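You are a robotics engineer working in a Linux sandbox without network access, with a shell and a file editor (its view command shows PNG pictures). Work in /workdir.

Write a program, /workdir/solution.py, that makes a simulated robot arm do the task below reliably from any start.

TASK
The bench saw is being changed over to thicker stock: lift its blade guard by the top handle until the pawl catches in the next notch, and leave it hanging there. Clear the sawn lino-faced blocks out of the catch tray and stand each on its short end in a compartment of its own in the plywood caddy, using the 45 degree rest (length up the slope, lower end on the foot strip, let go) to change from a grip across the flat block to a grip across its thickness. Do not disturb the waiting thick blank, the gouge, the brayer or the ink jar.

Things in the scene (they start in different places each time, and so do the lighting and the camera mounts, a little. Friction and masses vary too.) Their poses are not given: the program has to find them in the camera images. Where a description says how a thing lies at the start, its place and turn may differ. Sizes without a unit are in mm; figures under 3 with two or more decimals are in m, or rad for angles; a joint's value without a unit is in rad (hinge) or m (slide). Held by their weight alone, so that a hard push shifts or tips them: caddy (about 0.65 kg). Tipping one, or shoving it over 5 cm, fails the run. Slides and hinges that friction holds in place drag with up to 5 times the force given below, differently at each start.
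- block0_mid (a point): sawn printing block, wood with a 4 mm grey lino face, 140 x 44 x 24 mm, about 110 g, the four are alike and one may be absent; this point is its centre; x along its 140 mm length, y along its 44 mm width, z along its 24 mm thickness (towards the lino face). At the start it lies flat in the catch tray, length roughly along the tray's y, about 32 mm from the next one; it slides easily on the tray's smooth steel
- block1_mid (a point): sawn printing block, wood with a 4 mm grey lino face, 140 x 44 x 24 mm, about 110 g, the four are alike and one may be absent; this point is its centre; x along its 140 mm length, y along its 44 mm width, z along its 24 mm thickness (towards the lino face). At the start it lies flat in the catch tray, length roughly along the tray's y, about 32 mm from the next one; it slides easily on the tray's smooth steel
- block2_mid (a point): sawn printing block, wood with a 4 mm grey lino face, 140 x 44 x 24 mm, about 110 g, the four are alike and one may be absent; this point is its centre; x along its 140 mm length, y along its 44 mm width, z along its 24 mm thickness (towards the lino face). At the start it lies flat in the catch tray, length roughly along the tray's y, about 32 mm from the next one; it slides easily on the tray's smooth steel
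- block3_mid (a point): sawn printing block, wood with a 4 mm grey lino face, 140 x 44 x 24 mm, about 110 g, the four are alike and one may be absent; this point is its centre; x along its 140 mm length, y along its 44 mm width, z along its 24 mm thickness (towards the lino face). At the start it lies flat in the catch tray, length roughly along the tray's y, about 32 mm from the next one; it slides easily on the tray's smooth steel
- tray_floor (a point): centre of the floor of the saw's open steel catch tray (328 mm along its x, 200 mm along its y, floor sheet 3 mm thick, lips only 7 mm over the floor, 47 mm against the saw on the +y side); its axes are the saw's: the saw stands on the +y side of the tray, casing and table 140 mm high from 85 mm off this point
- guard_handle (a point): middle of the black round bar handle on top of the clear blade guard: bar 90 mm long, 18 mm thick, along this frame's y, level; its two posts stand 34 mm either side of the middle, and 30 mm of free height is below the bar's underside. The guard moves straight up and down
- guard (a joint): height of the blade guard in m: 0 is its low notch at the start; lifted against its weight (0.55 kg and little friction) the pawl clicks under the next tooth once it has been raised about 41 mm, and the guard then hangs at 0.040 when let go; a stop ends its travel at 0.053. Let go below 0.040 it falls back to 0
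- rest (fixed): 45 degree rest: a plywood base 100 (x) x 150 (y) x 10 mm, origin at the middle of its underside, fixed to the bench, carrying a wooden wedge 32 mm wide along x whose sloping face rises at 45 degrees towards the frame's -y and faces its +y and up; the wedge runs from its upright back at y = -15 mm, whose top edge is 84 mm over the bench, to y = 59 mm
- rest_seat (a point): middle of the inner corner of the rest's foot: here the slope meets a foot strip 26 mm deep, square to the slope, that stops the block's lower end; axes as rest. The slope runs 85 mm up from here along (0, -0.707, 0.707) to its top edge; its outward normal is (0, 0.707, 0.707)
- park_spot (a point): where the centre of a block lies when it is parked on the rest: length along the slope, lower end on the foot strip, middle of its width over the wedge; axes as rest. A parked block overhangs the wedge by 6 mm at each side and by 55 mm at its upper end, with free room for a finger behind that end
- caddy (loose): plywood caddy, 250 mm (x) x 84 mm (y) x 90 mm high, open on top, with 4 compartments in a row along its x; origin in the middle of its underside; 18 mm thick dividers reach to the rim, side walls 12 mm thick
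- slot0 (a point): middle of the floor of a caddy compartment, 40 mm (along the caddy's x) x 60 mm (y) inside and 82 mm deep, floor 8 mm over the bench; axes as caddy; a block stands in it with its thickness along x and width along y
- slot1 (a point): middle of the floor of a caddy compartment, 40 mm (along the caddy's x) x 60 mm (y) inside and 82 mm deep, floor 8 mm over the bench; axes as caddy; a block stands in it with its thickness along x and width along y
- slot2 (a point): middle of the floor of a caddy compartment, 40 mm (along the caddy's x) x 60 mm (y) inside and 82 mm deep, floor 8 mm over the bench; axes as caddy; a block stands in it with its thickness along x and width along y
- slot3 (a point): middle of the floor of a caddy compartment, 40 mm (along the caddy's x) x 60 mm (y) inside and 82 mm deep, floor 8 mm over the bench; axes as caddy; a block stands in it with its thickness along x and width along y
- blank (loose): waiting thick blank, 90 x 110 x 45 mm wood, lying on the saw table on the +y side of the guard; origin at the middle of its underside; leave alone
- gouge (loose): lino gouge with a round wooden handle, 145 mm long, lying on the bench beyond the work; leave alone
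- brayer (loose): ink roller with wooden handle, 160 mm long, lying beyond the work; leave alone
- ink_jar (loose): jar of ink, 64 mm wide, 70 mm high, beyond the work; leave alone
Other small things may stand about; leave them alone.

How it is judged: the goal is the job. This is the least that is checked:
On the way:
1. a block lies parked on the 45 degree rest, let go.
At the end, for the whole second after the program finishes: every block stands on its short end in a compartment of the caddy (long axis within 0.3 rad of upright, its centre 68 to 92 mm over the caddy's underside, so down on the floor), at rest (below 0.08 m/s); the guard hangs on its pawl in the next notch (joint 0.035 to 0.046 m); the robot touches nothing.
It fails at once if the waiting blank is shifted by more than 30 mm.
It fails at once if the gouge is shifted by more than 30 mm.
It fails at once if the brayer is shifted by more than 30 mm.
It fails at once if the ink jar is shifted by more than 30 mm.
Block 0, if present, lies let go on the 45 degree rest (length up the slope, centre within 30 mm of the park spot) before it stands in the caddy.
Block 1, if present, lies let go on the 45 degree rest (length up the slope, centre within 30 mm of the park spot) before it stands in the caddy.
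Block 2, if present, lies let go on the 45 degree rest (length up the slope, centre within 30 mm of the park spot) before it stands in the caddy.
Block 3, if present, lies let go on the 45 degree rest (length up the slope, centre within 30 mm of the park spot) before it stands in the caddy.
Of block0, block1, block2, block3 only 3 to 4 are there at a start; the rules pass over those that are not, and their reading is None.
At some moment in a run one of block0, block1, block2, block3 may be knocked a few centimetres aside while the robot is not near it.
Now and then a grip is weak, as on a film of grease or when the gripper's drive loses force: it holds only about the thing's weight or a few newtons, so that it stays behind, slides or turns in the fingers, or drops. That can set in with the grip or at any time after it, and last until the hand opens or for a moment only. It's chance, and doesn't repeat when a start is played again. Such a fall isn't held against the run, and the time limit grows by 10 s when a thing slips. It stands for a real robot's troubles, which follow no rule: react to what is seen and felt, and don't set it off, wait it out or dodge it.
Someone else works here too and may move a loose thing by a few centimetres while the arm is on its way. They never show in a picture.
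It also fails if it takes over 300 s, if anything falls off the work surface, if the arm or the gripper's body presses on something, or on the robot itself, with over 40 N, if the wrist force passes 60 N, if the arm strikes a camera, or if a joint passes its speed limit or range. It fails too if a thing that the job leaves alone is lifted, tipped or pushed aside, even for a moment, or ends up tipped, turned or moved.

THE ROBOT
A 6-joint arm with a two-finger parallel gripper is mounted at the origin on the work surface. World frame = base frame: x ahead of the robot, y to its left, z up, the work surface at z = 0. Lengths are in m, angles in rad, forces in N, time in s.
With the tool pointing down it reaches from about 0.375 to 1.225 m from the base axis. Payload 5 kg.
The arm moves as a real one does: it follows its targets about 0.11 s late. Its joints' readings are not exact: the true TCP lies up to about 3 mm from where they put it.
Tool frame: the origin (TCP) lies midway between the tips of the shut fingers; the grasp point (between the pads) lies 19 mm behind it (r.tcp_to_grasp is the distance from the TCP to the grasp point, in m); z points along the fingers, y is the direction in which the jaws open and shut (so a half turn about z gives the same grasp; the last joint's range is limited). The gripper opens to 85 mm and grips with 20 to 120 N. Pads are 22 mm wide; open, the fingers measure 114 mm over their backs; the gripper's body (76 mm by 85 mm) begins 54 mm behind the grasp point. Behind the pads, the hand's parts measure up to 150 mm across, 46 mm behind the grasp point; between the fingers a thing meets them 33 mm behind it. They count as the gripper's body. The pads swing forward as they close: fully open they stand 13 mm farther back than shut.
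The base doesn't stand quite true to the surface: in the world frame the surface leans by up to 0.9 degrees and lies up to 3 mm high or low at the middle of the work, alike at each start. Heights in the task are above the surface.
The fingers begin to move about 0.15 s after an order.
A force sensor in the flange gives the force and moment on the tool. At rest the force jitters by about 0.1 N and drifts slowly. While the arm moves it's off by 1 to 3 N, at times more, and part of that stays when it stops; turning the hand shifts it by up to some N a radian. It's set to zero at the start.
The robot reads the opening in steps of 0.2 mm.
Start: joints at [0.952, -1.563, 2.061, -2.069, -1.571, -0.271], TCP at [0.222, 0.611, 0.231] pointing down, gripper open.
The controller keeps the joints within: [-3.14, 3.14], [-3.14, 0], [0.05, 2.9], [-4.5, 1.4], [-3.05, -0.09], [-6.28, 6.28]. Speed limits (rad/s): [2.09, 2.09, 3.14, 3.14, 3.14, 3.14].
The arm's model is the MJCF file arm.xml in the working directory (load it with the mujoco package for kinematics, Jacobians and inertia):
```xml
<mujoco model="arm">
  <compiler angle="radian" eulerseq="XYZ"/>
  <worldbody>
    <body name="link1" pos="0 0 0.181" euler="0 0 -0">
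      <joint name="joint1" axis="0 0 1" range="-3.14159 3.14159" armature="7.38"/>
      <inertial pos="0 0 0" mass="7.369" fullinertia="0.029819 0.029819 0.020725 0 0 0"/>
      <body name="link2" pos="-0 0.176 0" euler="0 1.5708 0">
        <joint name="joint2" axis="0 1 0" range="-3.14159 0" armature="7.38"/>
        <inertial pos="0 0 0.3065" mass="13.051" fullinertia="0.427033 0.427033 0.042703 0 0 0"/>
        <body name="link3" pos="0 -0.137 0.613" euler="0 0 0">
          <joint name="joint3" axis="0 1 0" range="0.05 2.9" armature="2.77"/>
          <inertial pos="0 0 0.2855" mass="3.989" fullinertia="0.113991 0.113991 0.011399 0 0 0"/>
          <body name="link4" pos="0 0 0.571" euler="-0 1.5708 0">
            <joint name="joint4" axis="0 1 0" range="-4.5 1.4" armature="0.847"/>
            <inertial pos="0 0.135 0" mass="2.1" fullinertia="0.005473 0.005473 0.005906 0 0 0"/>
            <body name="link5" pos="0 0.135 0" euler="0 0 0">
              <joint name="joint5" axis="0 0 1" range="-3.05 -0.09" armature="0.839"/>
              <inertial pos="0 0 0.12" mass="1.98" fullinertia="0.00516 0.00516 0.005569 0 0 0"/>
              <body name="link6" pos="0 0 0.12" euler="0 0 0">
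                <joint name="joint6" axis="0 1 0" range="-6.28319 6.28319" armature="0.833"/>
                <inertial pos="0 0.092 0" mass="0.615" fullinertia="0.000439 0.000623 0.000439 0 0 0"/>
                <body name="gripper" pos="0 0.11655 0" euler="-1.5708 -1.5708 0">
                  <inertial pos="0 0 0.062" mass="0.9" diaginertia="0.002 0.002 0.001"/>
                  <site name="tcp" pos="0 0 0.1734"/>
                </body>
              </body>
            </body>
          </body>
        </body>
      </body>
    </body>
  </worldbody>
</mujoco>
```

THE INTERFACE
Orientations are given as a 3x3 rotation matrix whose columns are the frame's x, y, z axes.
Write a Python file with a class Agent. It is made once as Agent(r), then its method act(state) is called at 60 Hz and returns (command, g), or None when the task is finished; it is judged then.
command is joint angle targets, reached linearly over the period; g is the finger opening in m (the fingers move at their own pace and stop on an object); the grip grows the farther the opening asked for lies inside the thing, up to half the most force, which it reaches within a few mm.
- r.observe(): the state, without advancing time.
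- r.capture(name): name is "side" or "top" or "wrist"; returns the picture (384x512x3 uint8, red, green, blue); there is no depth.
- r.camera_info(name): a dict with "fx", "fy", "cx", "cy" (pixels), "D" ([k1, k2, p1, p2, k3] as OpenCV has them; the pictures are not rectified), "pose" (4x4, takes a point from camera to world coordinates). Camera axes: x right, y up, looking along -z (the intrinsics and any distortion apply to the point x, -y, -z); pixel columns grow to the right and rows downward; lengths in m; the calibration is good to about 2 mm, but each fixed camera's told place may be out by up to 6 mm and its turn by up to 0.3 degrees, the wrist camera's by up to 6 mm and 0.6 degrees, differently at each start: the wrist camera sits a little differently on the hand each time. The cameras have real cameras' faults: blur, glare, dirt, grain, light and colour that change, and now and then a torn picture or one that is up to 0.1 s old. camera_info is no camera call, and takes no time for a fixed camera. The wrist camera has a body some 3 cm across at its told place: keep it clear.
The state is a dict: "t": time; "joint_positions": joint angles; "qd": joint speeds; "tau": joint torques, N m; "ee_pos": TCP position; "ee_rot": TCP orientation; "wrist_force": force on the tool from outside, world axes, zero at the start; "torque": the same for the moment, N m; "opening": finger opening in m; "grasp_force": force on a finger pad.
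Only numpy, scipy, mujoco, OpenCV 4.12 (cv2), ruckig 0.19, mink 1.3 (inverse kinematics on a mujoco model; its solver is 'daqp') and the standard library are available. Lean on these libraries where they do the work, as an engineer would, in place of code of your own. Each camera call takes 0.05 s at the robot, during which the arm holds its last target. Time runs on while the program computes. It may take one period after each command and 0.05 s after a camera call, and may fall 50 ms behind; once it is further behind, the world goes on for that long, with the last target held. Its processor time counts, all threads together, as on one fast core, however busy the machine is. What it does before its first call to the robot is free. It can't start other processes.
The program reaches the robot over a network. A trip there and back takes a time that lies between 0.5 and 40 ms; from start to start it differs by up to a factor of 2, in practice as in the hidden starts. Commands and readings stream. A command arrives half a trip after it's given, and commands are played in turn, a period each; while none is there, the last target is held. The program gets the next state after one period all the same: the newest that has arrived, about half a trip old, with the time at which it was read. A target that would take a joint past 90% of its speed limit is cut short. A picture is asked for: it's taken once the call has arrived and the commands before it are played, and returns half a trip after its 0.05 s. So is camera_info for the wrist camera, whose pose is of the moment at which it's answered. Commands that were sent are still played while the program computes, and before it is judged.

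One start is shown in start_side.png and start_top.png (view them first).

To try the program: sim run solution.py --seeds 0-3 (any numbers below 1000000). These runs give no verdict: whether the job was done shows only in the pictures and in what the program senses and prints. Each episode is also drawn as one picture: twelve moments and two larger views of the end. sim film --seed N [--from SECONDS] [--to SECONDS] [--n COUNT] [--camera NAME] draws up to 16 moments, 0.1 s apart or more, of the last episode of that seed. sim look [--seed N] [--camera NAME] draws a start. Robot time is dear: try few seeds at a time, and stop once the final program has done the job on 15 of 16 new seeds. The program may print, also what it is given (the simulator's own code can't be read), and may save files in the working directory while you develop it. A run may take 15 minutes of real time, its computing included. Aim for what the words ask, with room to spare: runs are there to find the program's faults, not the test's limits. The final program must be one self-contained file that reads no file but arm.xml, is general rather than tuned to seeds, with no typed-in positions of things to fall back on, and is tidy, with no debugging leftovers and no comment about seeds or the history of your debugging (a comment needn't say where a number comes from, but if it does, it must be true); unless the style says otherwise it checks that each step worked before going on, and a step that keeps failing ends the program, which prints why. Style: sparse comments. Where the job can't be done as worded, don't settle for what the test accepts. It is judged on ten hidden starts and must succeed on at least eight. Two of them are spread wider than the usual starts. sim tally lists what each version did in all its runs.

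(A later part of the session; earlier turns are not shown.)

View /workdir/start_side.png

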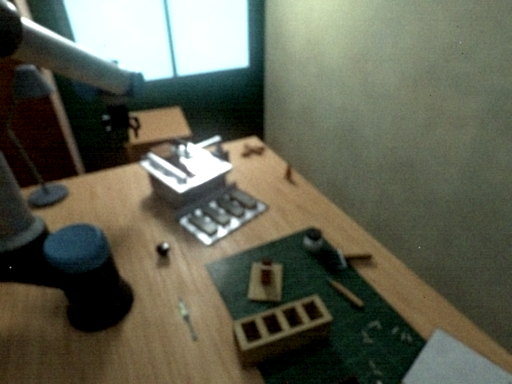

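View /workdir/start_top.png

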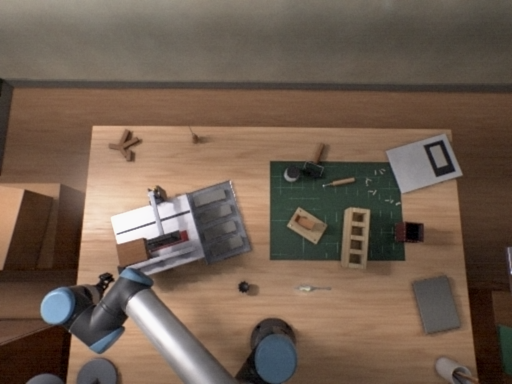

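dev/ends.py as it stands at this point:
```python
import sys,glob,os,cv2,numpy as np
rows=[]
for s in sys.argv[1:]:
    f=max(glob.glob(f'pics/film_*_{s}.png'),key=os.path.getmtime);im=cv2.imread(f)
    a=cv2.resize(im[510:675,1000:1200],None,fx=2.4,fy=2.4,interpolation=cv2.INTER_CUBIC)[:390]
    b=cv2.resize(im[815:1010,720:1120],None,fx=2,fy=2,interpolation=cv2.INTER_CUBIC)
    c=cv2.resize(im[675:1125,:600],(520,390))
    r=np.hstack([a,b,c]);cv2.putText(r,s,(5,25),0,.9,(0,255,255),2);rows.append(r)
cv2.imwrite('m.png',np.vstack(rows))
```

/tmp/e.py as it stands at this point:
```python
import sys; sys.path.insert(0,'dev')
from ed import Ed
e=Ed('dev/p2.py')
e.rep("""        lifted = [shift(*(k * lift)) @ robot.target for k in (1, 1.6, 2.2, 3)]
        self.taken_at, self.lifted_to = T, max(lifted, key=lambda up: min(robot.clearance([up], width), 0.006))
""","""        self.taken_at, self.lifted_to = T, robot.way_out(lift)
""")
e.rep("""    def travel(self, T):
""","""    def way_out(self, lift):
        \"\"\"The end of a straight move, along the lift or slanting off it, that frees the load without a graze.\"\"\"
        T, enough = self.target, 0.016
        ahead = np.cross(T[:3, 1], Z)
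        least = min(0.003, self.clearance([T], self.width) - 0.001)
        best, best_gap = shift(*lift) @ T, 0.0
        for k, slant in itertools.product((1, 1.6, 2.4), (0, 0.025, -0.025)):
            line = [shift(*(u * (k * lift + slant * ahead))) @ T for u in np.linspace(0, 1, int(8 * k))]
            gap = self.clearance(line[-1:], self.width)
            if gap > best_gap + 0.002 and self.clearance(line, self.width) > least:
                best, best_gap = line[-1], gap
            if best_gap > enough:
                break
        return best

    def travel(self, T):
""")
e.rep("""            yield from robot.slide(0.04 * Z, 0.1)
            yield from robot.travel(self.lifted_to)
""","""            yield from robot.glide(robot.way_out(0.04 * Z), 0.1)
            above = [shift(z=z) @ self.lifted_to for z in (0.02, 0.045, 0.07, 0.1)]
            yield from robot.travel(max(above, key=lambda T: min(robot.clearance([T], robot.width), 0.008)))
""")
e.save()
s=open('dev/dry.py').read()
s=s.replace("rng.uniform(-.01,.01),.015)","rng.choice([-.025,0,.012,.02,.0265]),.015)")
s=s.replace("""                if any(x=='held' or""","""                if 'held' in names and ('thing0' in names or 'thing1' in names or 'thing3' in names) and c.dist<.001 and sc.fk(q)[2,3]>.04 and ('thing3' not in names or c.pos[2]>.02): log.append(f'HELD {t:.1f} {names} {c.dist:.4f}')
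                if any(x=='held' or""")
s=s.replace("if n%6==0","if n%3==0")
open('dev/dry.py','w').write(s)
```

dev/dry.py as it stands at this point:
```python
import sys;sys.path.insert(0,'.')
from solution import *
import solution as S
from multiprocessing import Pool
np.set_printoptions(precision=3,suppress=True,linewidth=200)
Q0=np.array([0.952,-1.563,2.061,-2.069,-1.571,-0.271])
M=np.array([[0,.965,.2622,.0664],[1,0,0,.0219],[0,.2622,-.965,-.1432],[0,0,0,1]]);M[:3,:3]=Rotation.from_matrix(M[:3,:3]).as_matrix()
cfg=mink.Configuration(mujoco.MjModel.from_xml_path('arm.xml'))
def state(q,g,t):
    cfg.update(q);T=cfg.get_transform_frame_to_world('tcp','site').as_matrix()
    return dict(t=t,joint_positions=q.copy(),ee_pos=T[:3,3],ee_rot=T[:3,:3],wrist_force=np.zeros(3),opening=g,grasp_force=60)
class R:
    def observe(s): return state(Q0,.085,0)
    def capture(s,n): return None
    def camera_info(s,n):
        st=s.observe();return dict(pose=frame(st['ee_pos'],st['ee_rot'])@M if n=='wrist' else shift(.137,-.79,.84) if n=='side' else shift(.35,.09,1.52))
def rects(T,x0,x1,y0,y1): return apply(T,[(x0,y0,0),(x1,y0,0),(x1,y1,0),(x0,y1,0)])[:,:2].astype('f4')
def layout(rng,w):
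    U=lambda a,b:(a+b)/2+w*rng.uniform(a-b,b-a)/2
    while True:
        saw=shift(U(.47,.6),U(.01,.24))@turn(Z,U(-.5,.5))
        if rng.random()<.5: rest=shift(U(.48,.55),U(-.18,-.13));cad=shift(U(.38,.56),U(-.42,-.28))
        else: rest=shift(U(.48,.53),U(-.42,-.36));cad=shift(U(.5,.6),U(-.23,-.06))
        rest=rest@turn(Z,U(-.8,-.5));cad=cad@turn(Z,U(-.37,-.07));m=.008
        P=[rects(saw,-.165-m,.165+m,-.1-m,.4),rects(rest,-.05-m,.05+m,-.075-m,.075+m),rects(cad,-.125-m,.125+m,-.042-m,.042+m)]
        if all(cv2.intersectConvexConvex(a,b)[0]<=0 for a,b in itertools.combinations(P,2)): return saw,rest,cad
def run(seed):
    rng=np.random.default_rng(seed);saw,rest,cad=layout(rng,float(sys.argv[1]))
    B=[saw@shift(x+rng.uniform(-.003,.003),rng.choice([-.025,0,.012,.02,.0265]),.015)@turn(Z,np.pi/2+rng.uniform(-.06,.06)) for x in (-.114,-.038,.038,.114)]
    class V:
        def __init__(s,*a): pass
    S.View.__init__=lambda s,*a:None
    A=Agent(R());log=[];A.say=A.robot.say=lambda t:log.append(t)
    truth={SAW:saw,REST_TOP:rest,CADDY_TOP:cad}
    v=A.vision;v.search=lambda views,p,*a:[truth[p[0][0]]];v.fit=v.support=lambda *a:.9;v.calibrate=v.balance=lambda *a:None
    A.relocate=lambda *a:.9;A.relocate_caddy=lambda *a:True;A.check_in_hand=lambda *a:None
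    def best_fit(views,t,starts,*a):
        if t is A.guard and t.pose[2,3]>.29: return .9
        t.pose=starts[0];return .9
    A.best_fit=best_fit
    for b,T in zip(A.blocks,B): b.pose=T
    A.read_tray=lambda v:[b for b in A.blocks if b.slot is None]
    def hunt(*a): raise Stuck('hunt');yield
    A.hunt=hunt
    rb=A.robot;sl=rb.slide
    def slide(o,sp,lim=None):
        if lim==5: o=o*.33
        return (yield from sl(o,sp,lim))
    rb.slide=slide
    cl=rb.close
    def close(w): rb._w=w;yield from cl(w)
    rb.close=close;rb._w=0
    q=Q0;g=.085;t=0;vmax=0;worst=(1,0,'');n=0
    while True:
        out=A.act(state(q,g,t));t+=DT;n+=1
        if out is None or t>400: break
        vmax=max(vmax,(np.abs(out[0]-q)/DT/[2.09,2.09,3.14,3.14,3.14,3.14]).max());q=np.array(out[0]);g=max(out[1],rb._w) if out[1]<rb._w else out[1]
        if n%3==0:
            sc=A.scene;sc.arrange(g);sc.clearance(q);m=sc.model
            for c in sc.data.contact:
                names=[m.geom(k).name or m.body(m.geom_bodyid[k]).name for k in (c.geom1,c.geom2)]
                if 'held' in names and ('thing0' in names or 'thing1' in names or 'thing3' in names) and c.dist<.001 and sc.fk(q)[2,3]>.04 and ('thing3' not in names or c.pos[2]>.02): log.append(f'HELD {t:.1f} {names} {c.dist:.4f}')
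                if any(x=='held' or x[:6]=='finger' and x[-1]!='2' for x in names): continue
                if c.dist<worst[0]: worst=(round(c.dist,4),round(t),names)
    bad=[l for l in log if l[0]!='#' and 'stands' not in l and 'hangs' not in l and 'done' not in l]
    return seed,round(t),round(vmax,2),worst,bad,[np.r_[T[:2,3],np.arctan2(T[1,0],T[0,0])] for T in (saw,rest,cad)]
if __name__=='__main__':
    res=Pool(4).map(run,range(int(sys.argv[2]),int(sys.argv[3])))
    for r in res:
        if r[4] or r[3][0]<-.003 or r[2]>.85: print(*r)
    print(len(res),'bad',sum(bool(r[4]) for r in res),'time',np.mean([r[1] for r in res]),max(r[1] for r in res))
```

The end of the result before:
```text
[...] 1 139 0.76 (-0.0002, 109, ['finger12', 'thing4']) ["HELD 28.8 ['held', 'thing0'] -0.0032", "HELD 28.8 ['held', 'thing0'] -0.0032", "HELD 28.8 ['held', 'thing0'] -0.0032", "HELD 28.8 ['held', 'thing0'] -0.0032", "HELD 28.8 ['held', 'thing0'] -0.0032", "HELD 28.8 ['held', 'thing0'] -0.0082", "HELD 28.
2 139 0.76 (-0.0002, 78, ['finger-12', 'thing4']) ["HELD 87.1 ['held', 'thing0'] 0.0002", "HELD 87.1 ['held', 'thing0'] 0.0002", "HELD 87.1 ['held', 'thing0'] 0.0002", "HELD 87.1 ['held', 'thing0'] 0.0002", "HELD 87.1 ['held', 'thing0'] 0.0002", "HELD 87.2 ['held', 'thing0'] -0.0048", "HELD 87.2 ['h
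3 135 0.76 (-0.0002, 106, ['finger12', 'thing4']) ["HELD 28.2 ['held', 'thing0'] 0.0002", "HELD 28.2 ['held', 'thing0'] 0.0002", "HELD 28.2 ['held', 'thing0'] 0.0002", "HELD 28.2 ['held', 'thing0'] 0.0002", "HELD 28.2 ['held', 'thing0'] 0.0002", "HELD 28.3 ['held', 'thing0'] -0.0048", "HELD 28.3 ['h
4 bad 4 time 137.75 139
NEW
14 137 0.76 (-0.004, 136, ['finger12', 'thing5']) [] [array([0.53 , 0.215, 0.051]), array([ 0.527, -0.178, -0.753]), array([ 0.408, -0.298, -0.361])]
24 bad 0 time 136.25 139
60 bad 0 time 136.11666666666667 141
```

```bash
cd /workdir/ && python3 - <<'E'
s=open('dev/dry.py').read()
s=s.replace("""    rb=A.robot;sl=rb.slide""","""    done=set()
    def cih(view,b):
        key=(id(b),abs(A.robot.tool[:3,3]-rest[:3,3])[:2].max()<.13 and b.slot is None and A.robot.width>.03)
        if key in done or not key[1]: return
        done.add(key);b.pose=shift(z=-.012)@turn(Y,rng.choice([-.6,-.3,.3,.6]))@shift(z=.012)@b.pose;raise Mishap('#test')
    A.check_in_hand=cih
    def rt(v):
        for b,T in zip(A.blocks,B):
            if b.slot is None: b.pose=T
        return [b for b in A.blocks if b.slot is None]
    A.read_tray=rt
    rb=A.robot;sl=rb.slide""").replace("if l[0]!='#'","if '#' not in l").replace("sc.fk(q)[2,3]>.04","sc.fk(q)[2,3]>.07")
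open('dev/dry2.py','w').write(s)
E
export OMP_NUM_THREADS=1; python3 dev/dry2.py 1.2 0 16 | cut -c1-400
```

```text
16 bad 0 time 196.0 201
```

```bash
cd /workdir/ && md5sum solution.py && sim run solution.py --seeds 107-110 2>&1 | tail -80; python3 dev/ends.py 107 108 109 110
```

View /workdir/m.png

```text
54716fed5286a5c8b43a609a8dc187ea  solution.py
seed 107: ran (176.76 s, 6.76 s of it while the program computed)
  peaks (forces smoothed over 0.04 s; joint_speed as a share of its limit): {'wrist_N': 25.25, 'joint_speed': 0.76}; upsets: ['block1 knocked at 54.8 s']
  printed:
     26.4 s  the guard hangs in the next notch
     61.2 s  a block stands in compartment 3
     95.5 s  a block stands in compartment 2
    106.7 s  recovering: there was no room for the fingers
    141.5 s  a block stands in compartment 1
    175.3 s  a block stands in compartment 0
    175.3 s  done: 4 blocks stand in the caddy
seed 108: ran (142.18 s, 6.14 s of it while the program computed)
  peaks (forces smoothed over 0.04 s; joint_speed as a share of its limit): {'wrist_N': 26.16, 'joint_speed': 0.76}; upsets: ['caddy was moved 27 mm at 53.0 s', 'block2 knocked at 57.6 s']
  printed:
     25.2 s  the guard hangs in the next notch
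     55.0 s  the block met the caddy's rim
     65.3 s  a block stands in compartment 3
    100.2 s  a block stands in compartment 0
    134.8 s  a block stands in compartment 2
    138.9 s  done: 3 blocks stand in the caddy
seed 109: ran (136.76 s, 5.22 s of it while the program computed)
  peaks (forces smoothed over 0.04 s; joint_speed as a share of its limit): {'wrist_N': 21.5, 'joint_speed': 0.76}
  printed:
     27.5 s  the guard hangs in the next notch
     62.3 s  a block stands in compartment 0
     96.5 s  a block stands in compartment 1
    131.0 s  a block stands in compartment 3
    134.2 s  done: 3 blocks stand in the caddy
seed 110: ran (137.45 s, 5.38 s of it while the program computed)
  peaks (forces smoothed over 0.04 s; joint_speed as a share of its limit): {'wrist_N': 16.56, 'joint_speed': 0.76}; upsets: ['block1 knocked at 52.1 s']
  printed:
     27.8 s  the guard hangs in the next notch
     62.1 s  a block stands in compartment 0
     96.2 s  a block stands in compartment 3
    130.9 s  a block stands in compartment 1
    134.9 s  done: 3 blocks stand in the caddy
seed 107 drawn, picture: /workdir/pics/film_38_107.png
seed 108 drawn, picture: /workdir/pics/film_38_108.png
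seed 109 drawn, picture: /workdir/pics/film_38_109.png
seed 110 drawn, picture: /workdir/pics/film_38_110.png
4 run
```

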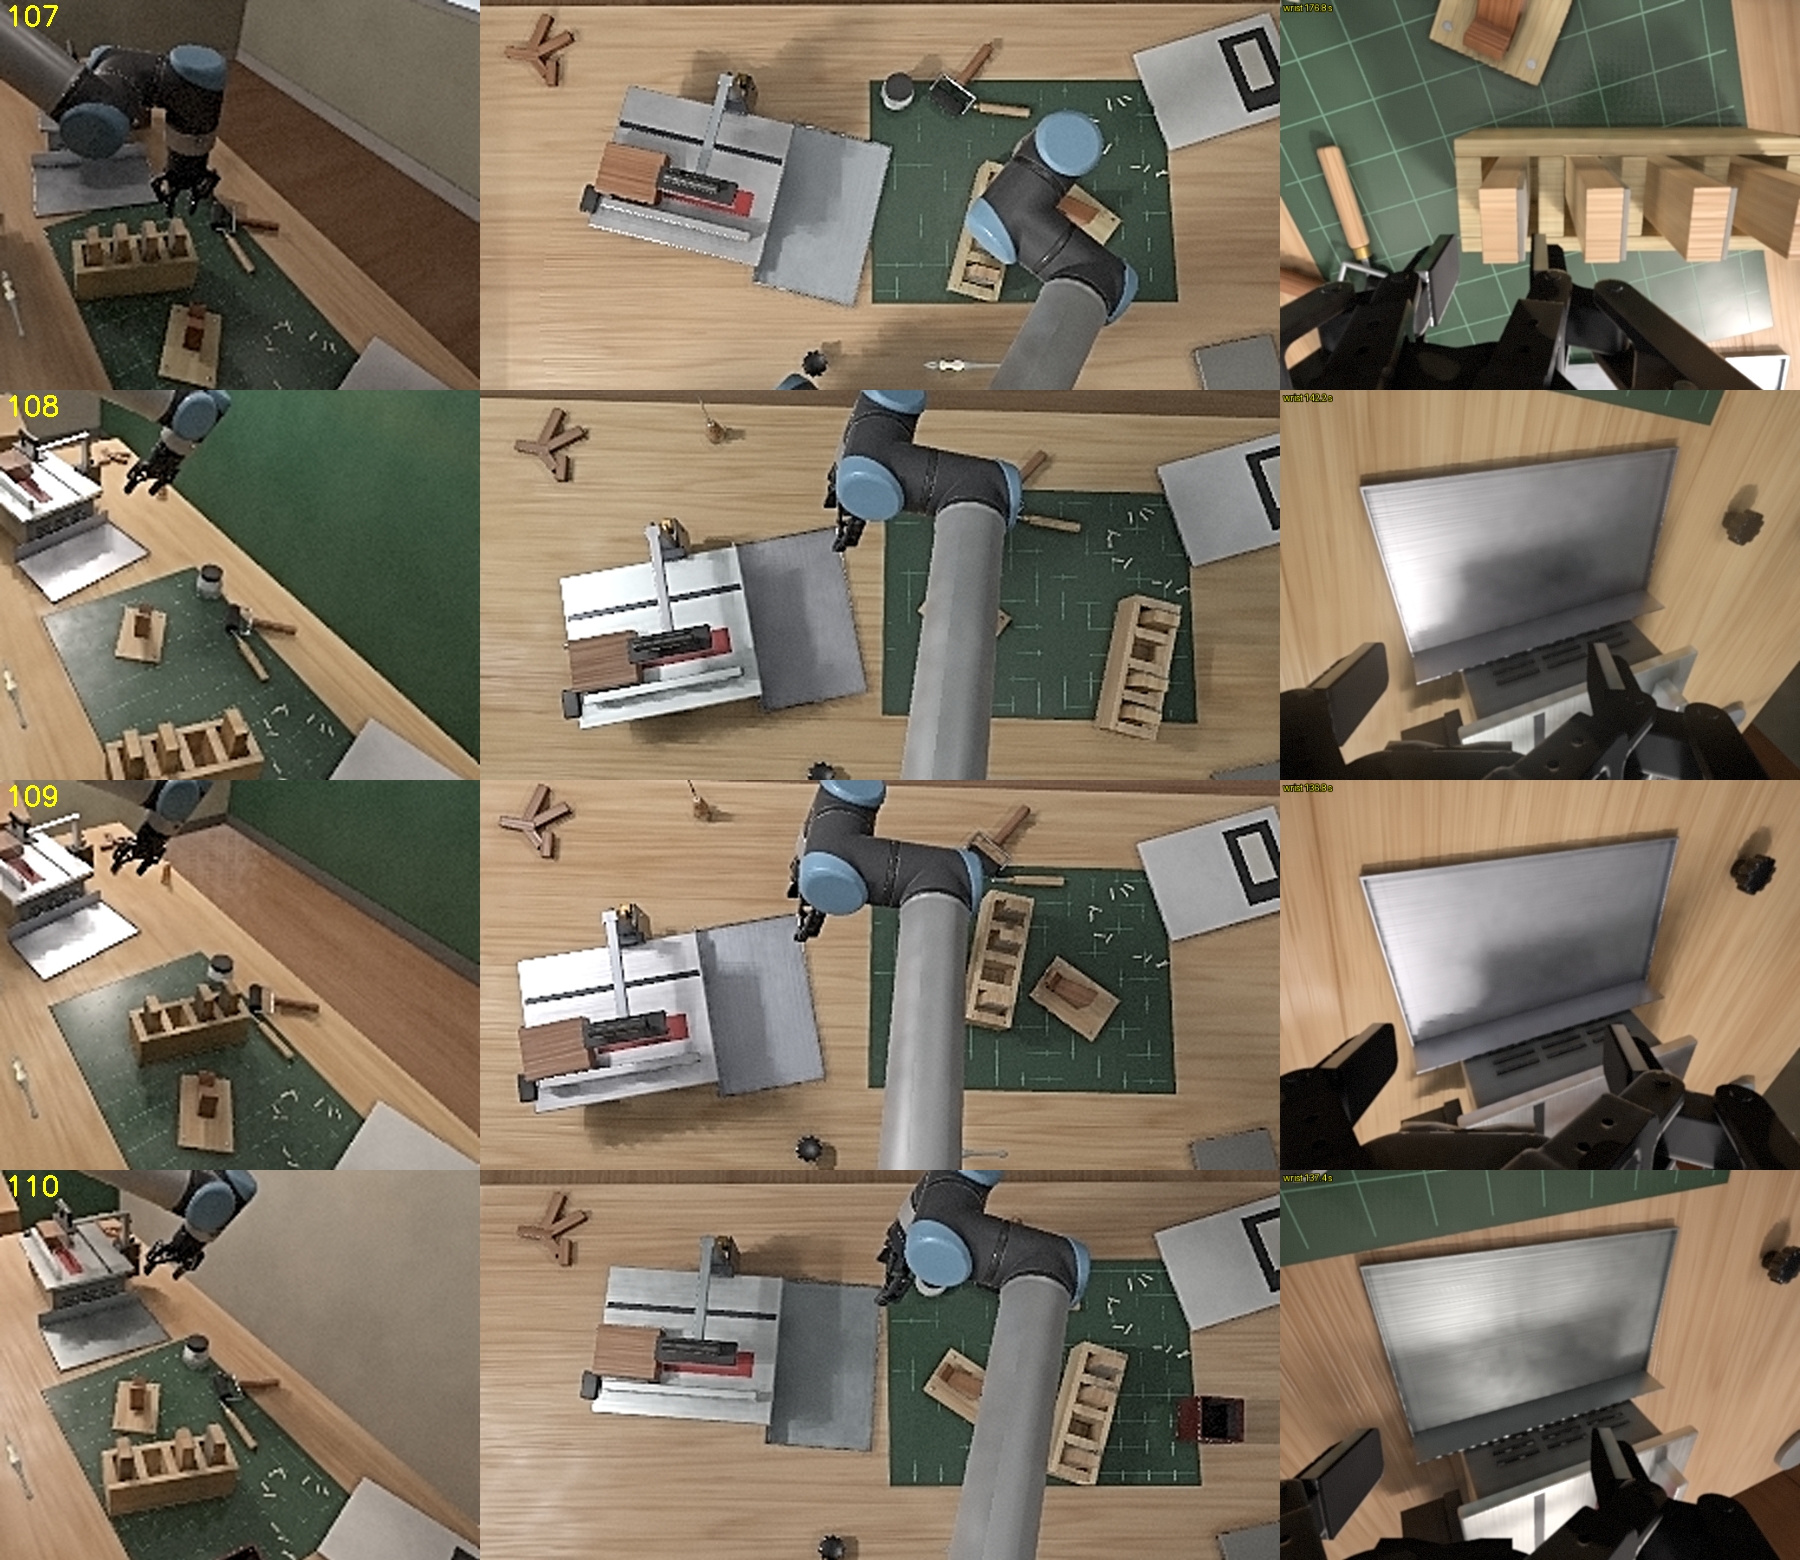

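```bash
cd /workdir/ && sim run solution.py --seeds 111-114 2>&1 | tail -80; python3 dev/ends.py 111 112 113 114
```

View /workdir/m.png

```text
seed 111: ran (137.13 s, 5.17 s of it while the program computed)
  peaks (forces smoothed over 0.04 s; joint_speed as a share of its limit): {'wrist_N': 21.11, 'joint_speed': 0.76}; upsets: ['block1 knocked at 13.7 s']
  printed:
     26.9 s  the guard hangs in the next notch
     61.5 s  a block stands in compartment 3
     95.8 s  a block stands in compartment 2
    130.4 s  a block stands in compartment 1
    134.5 s  done: 3 blocks stand in the caddy
seed 112: ran (138.59 s, 4.78 s of it while the program computed)
  peaks (forces smoothed over 0.04 s; joint_speed as a share of its limit): {'wrist_N': 15.31, 'joint_speed': 0.76}; upsets: ['block0 knocked at 62.7 s']
  printed:
     27.2 s  the guard hangs in the next notch
     61.6 s  a block stands in compartment 3
     96.2 s  a block stands in compartment 2
    120.0 s  the grip is weak, taking hold again
    131.8 s  a block stands in compartment 0
    135.8 s  done: 3 blocks stand in the caddy
seed 113: ran (137.46 s, 4.92 s of it while the program computed)
  peaks (forces smoothed over 0.04 s; joint_speed as a share of its limit): {'wrist_N': 19.02, 'joint_speed': 0.76}
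  printed:
     27.1 s  the guard hangs in the next notch
     61.6 s  a block stands in compartment 0
     96.1 s  a block stands in compartment 3
    130.7 s  a block stands in compartment 1
    134.7 s  done: 3 blocks stand in the caddy
seed 114: ran (135.79 s, 5.01 s of it while the program computed)
  peaks (forces smoothed over 0.04 s; joint_speed as a share of its limit): {'wrist_N': 17.26, 'joint_speed': 0.76}; upsets: ['block1 knocked at 9.5 s']
  printed:
     25.3 s  the guard hangs in the next notch
     59.9 s  a block stands in compartment 0
     94.6 s  a block stands in compartment 3
    129.2 s  a block stands in compartment 1
    133.3 s  done: 3 blocks stand in the caddy
seed 111 drawn, picture: /workdir/pics/film_42_111.png
seed 112 drawn, picture: /workdir/pics/film_42_112.png
seed 113 drawn, picture: /workdir/pics/film_42_113.png
seed 114 drawn, picture: /workdir/pics/film_42_114.png
4 run
```

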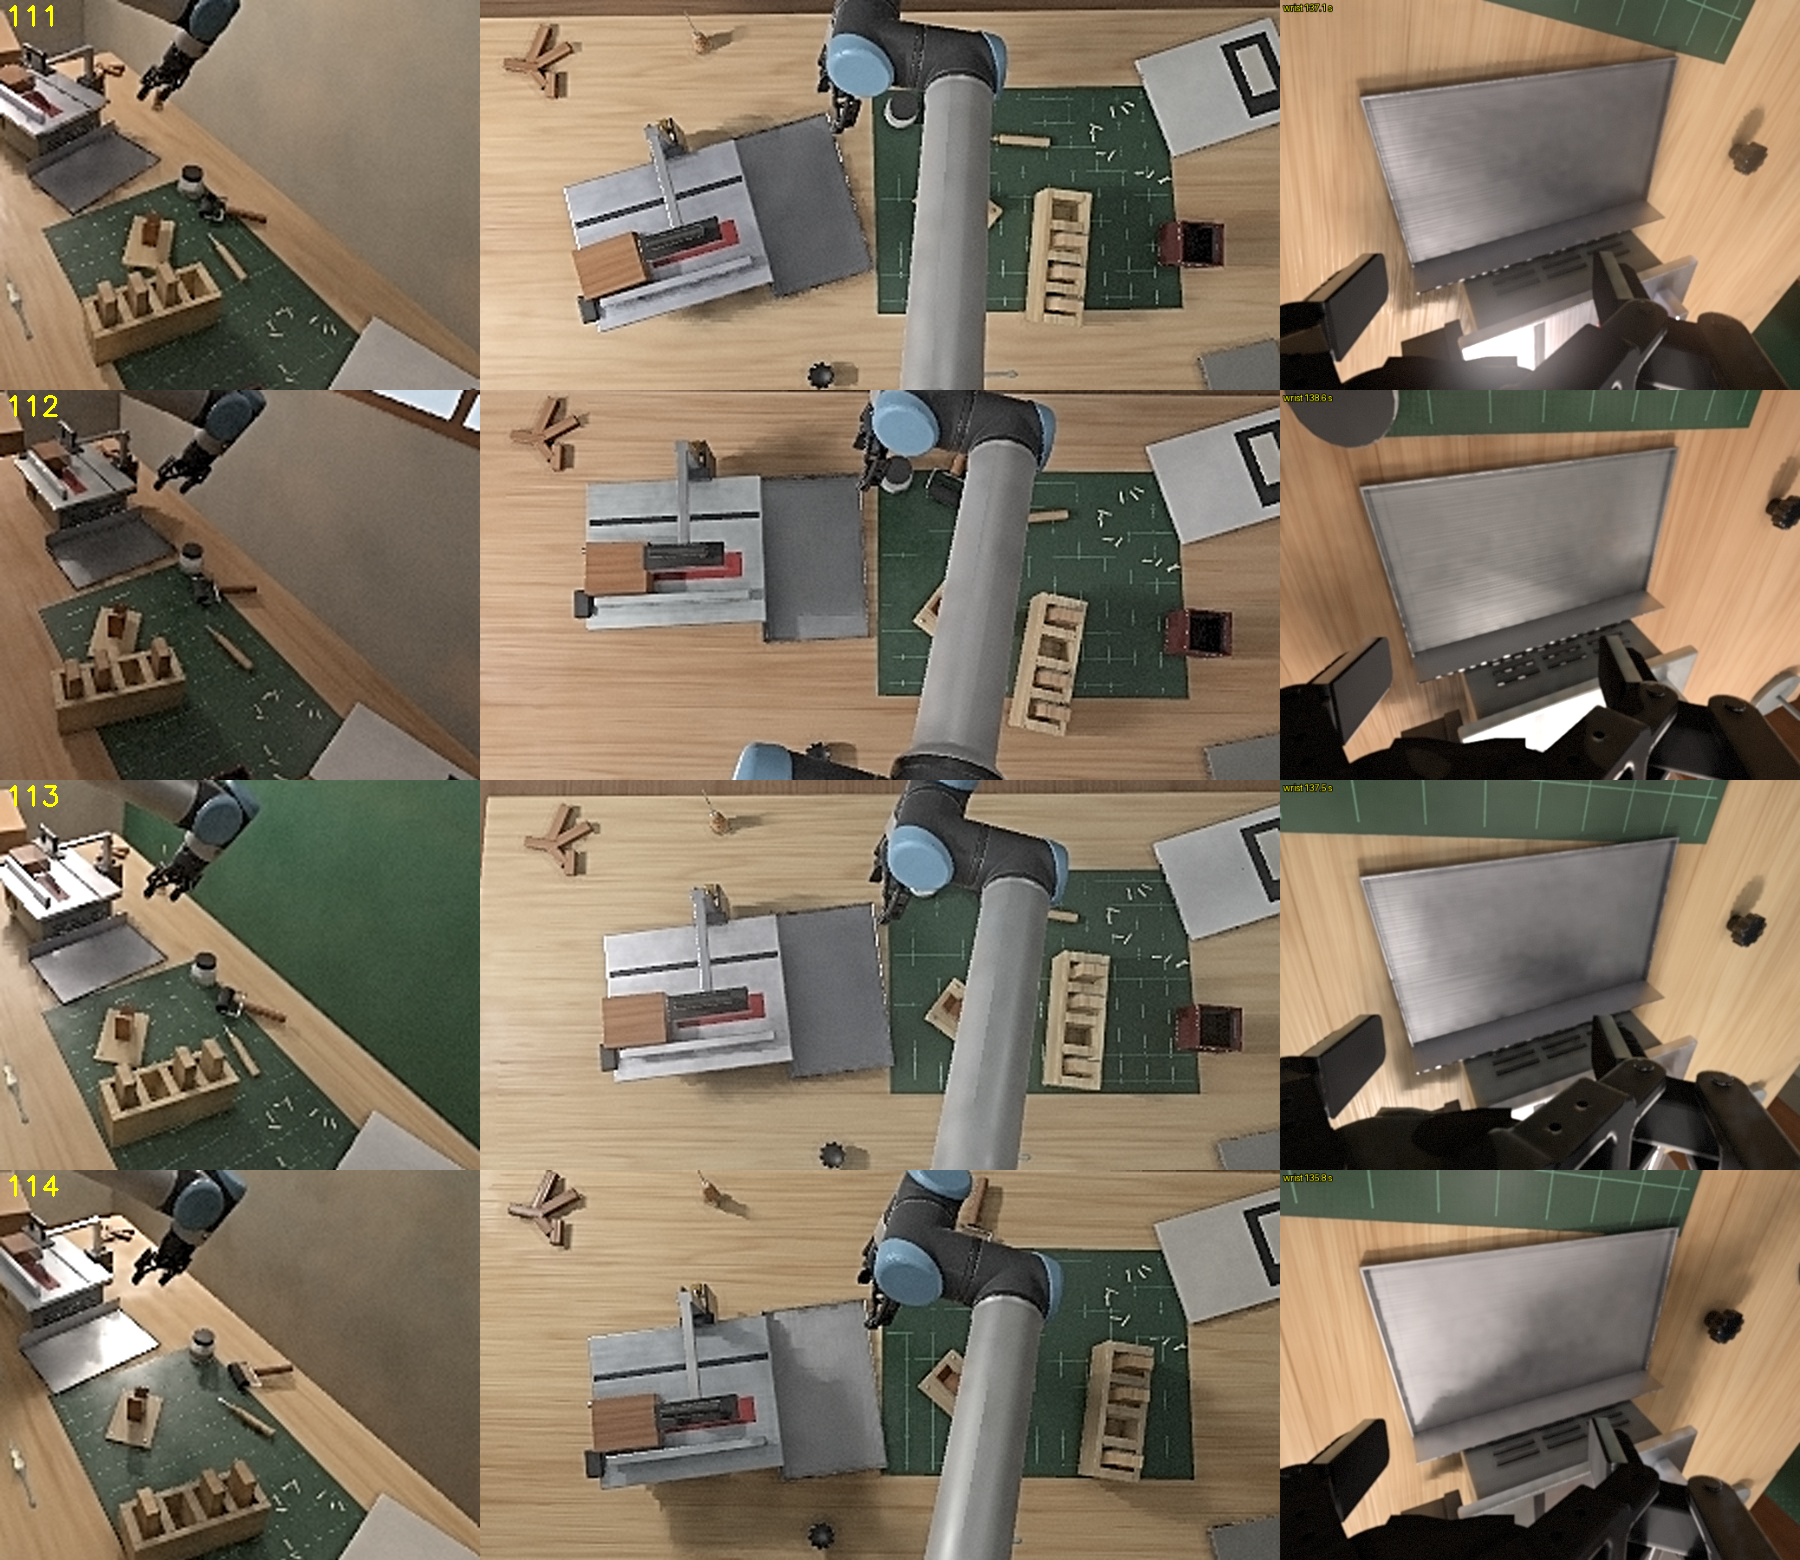

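```bash
cd /workdir/ && sim run solution.py --seeds 115-118 2>&1 | tail -80; python3 dev/ends.py 115 116 117 118
```

View /workdir/m.png

```text
seed 115: ran (138.02 s, 5.06 s of it while the program computed)
  peaks (forces smoothed over 0.04 s; joint_speed as a share of its limit): {'wrist_N': 17.29, 'joint_speed': 0.76}; upsets: ['block0 knocked at 36.5 s']
  printed:
     26.7 s  the guard hangs in the next notch
     61.2 s  a block stands in compartment 0
     96.1 s  a block stands in compartment 1
    131.4 s  a block stands in compartment 3
    135.5 s  done: 3 blocks stand in the caddy
seed 116: ran (138.9 s, 5.45 s of it while the program computed)
  peaks (forces smoothed over 0.04 s; joint_speed as a share of its limit): {'wrist_N': 16.88, 'joint_speed': 0.76}; upsets: ['block2 knocked at 50.4 s']
  printed:
     26.9 s  the guard hangs in the next notch
     36.5 s  the grip is weak, taking hold again
     62.5 s  a block stands in compartment 3
     97.4 s  a block stands in compartment 2
    132.1 s  a block stands in compartment 1
    136.1 s  done: 3 blocks stand in the caddy
seed 117: ran (148.51 s, 5.81 s of it while the program computed)
  peaks (forces smoothed over 0.04 s; joint_speed as a share of its limit): {'wrist_N': 30.83, 'joint_speed': 0.76}; upsets: ['caddy was moved 29 mm at 45.7 s', 'block0 knocked at 53.0 s']
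  printed:
     26.6 s  the guard hangs in the next notch
     61.0 s  a block stands in compartment 0
     72.8 s  recovering: there was no room for the fingers
    107.5 s  a block stands in compartment 1
    141.8 s  a block stands in compartment 3
    145.9 s  done: 3 blocks stand in the caddy
seed 118: ran (135.08 s, 4.74 s of it while the program computed)
  peaks (forces smoothed over 0.04 s; joint_speed as a share of its limit): {'wrist_N': 21.29, 'joint_speed': 0.76}; upsets: ['block2 knocked at 25.1 s', 'caddy was moved 15 mm at 36.8 s']
  printed:
     24.8 s  the guard hangs in the next notch
     34.3 s  the grip is weak, taking hold again
     60.1 s  a block stands in compartment 3
     82.7 s  the grip is weak, taking hold again
     94.6 s  a block stands in compartment 2
    103.3 s  the grip is weak, taking hold again
    129.5 s  a block stands in compartment 1
    132.6 s  done: 3 blocks stand in the caddy
seed 115 drawn, picture: /workdir/pics/film_46_115.png
seed 116 drawn, picture: /workdir/pics/film_46_116.png
seed 117 drawn, picture: /workdir/pics/film_46_117.png
seed 118 drawn, picture: /workdir/pics/film_46_118.png
4 run
```

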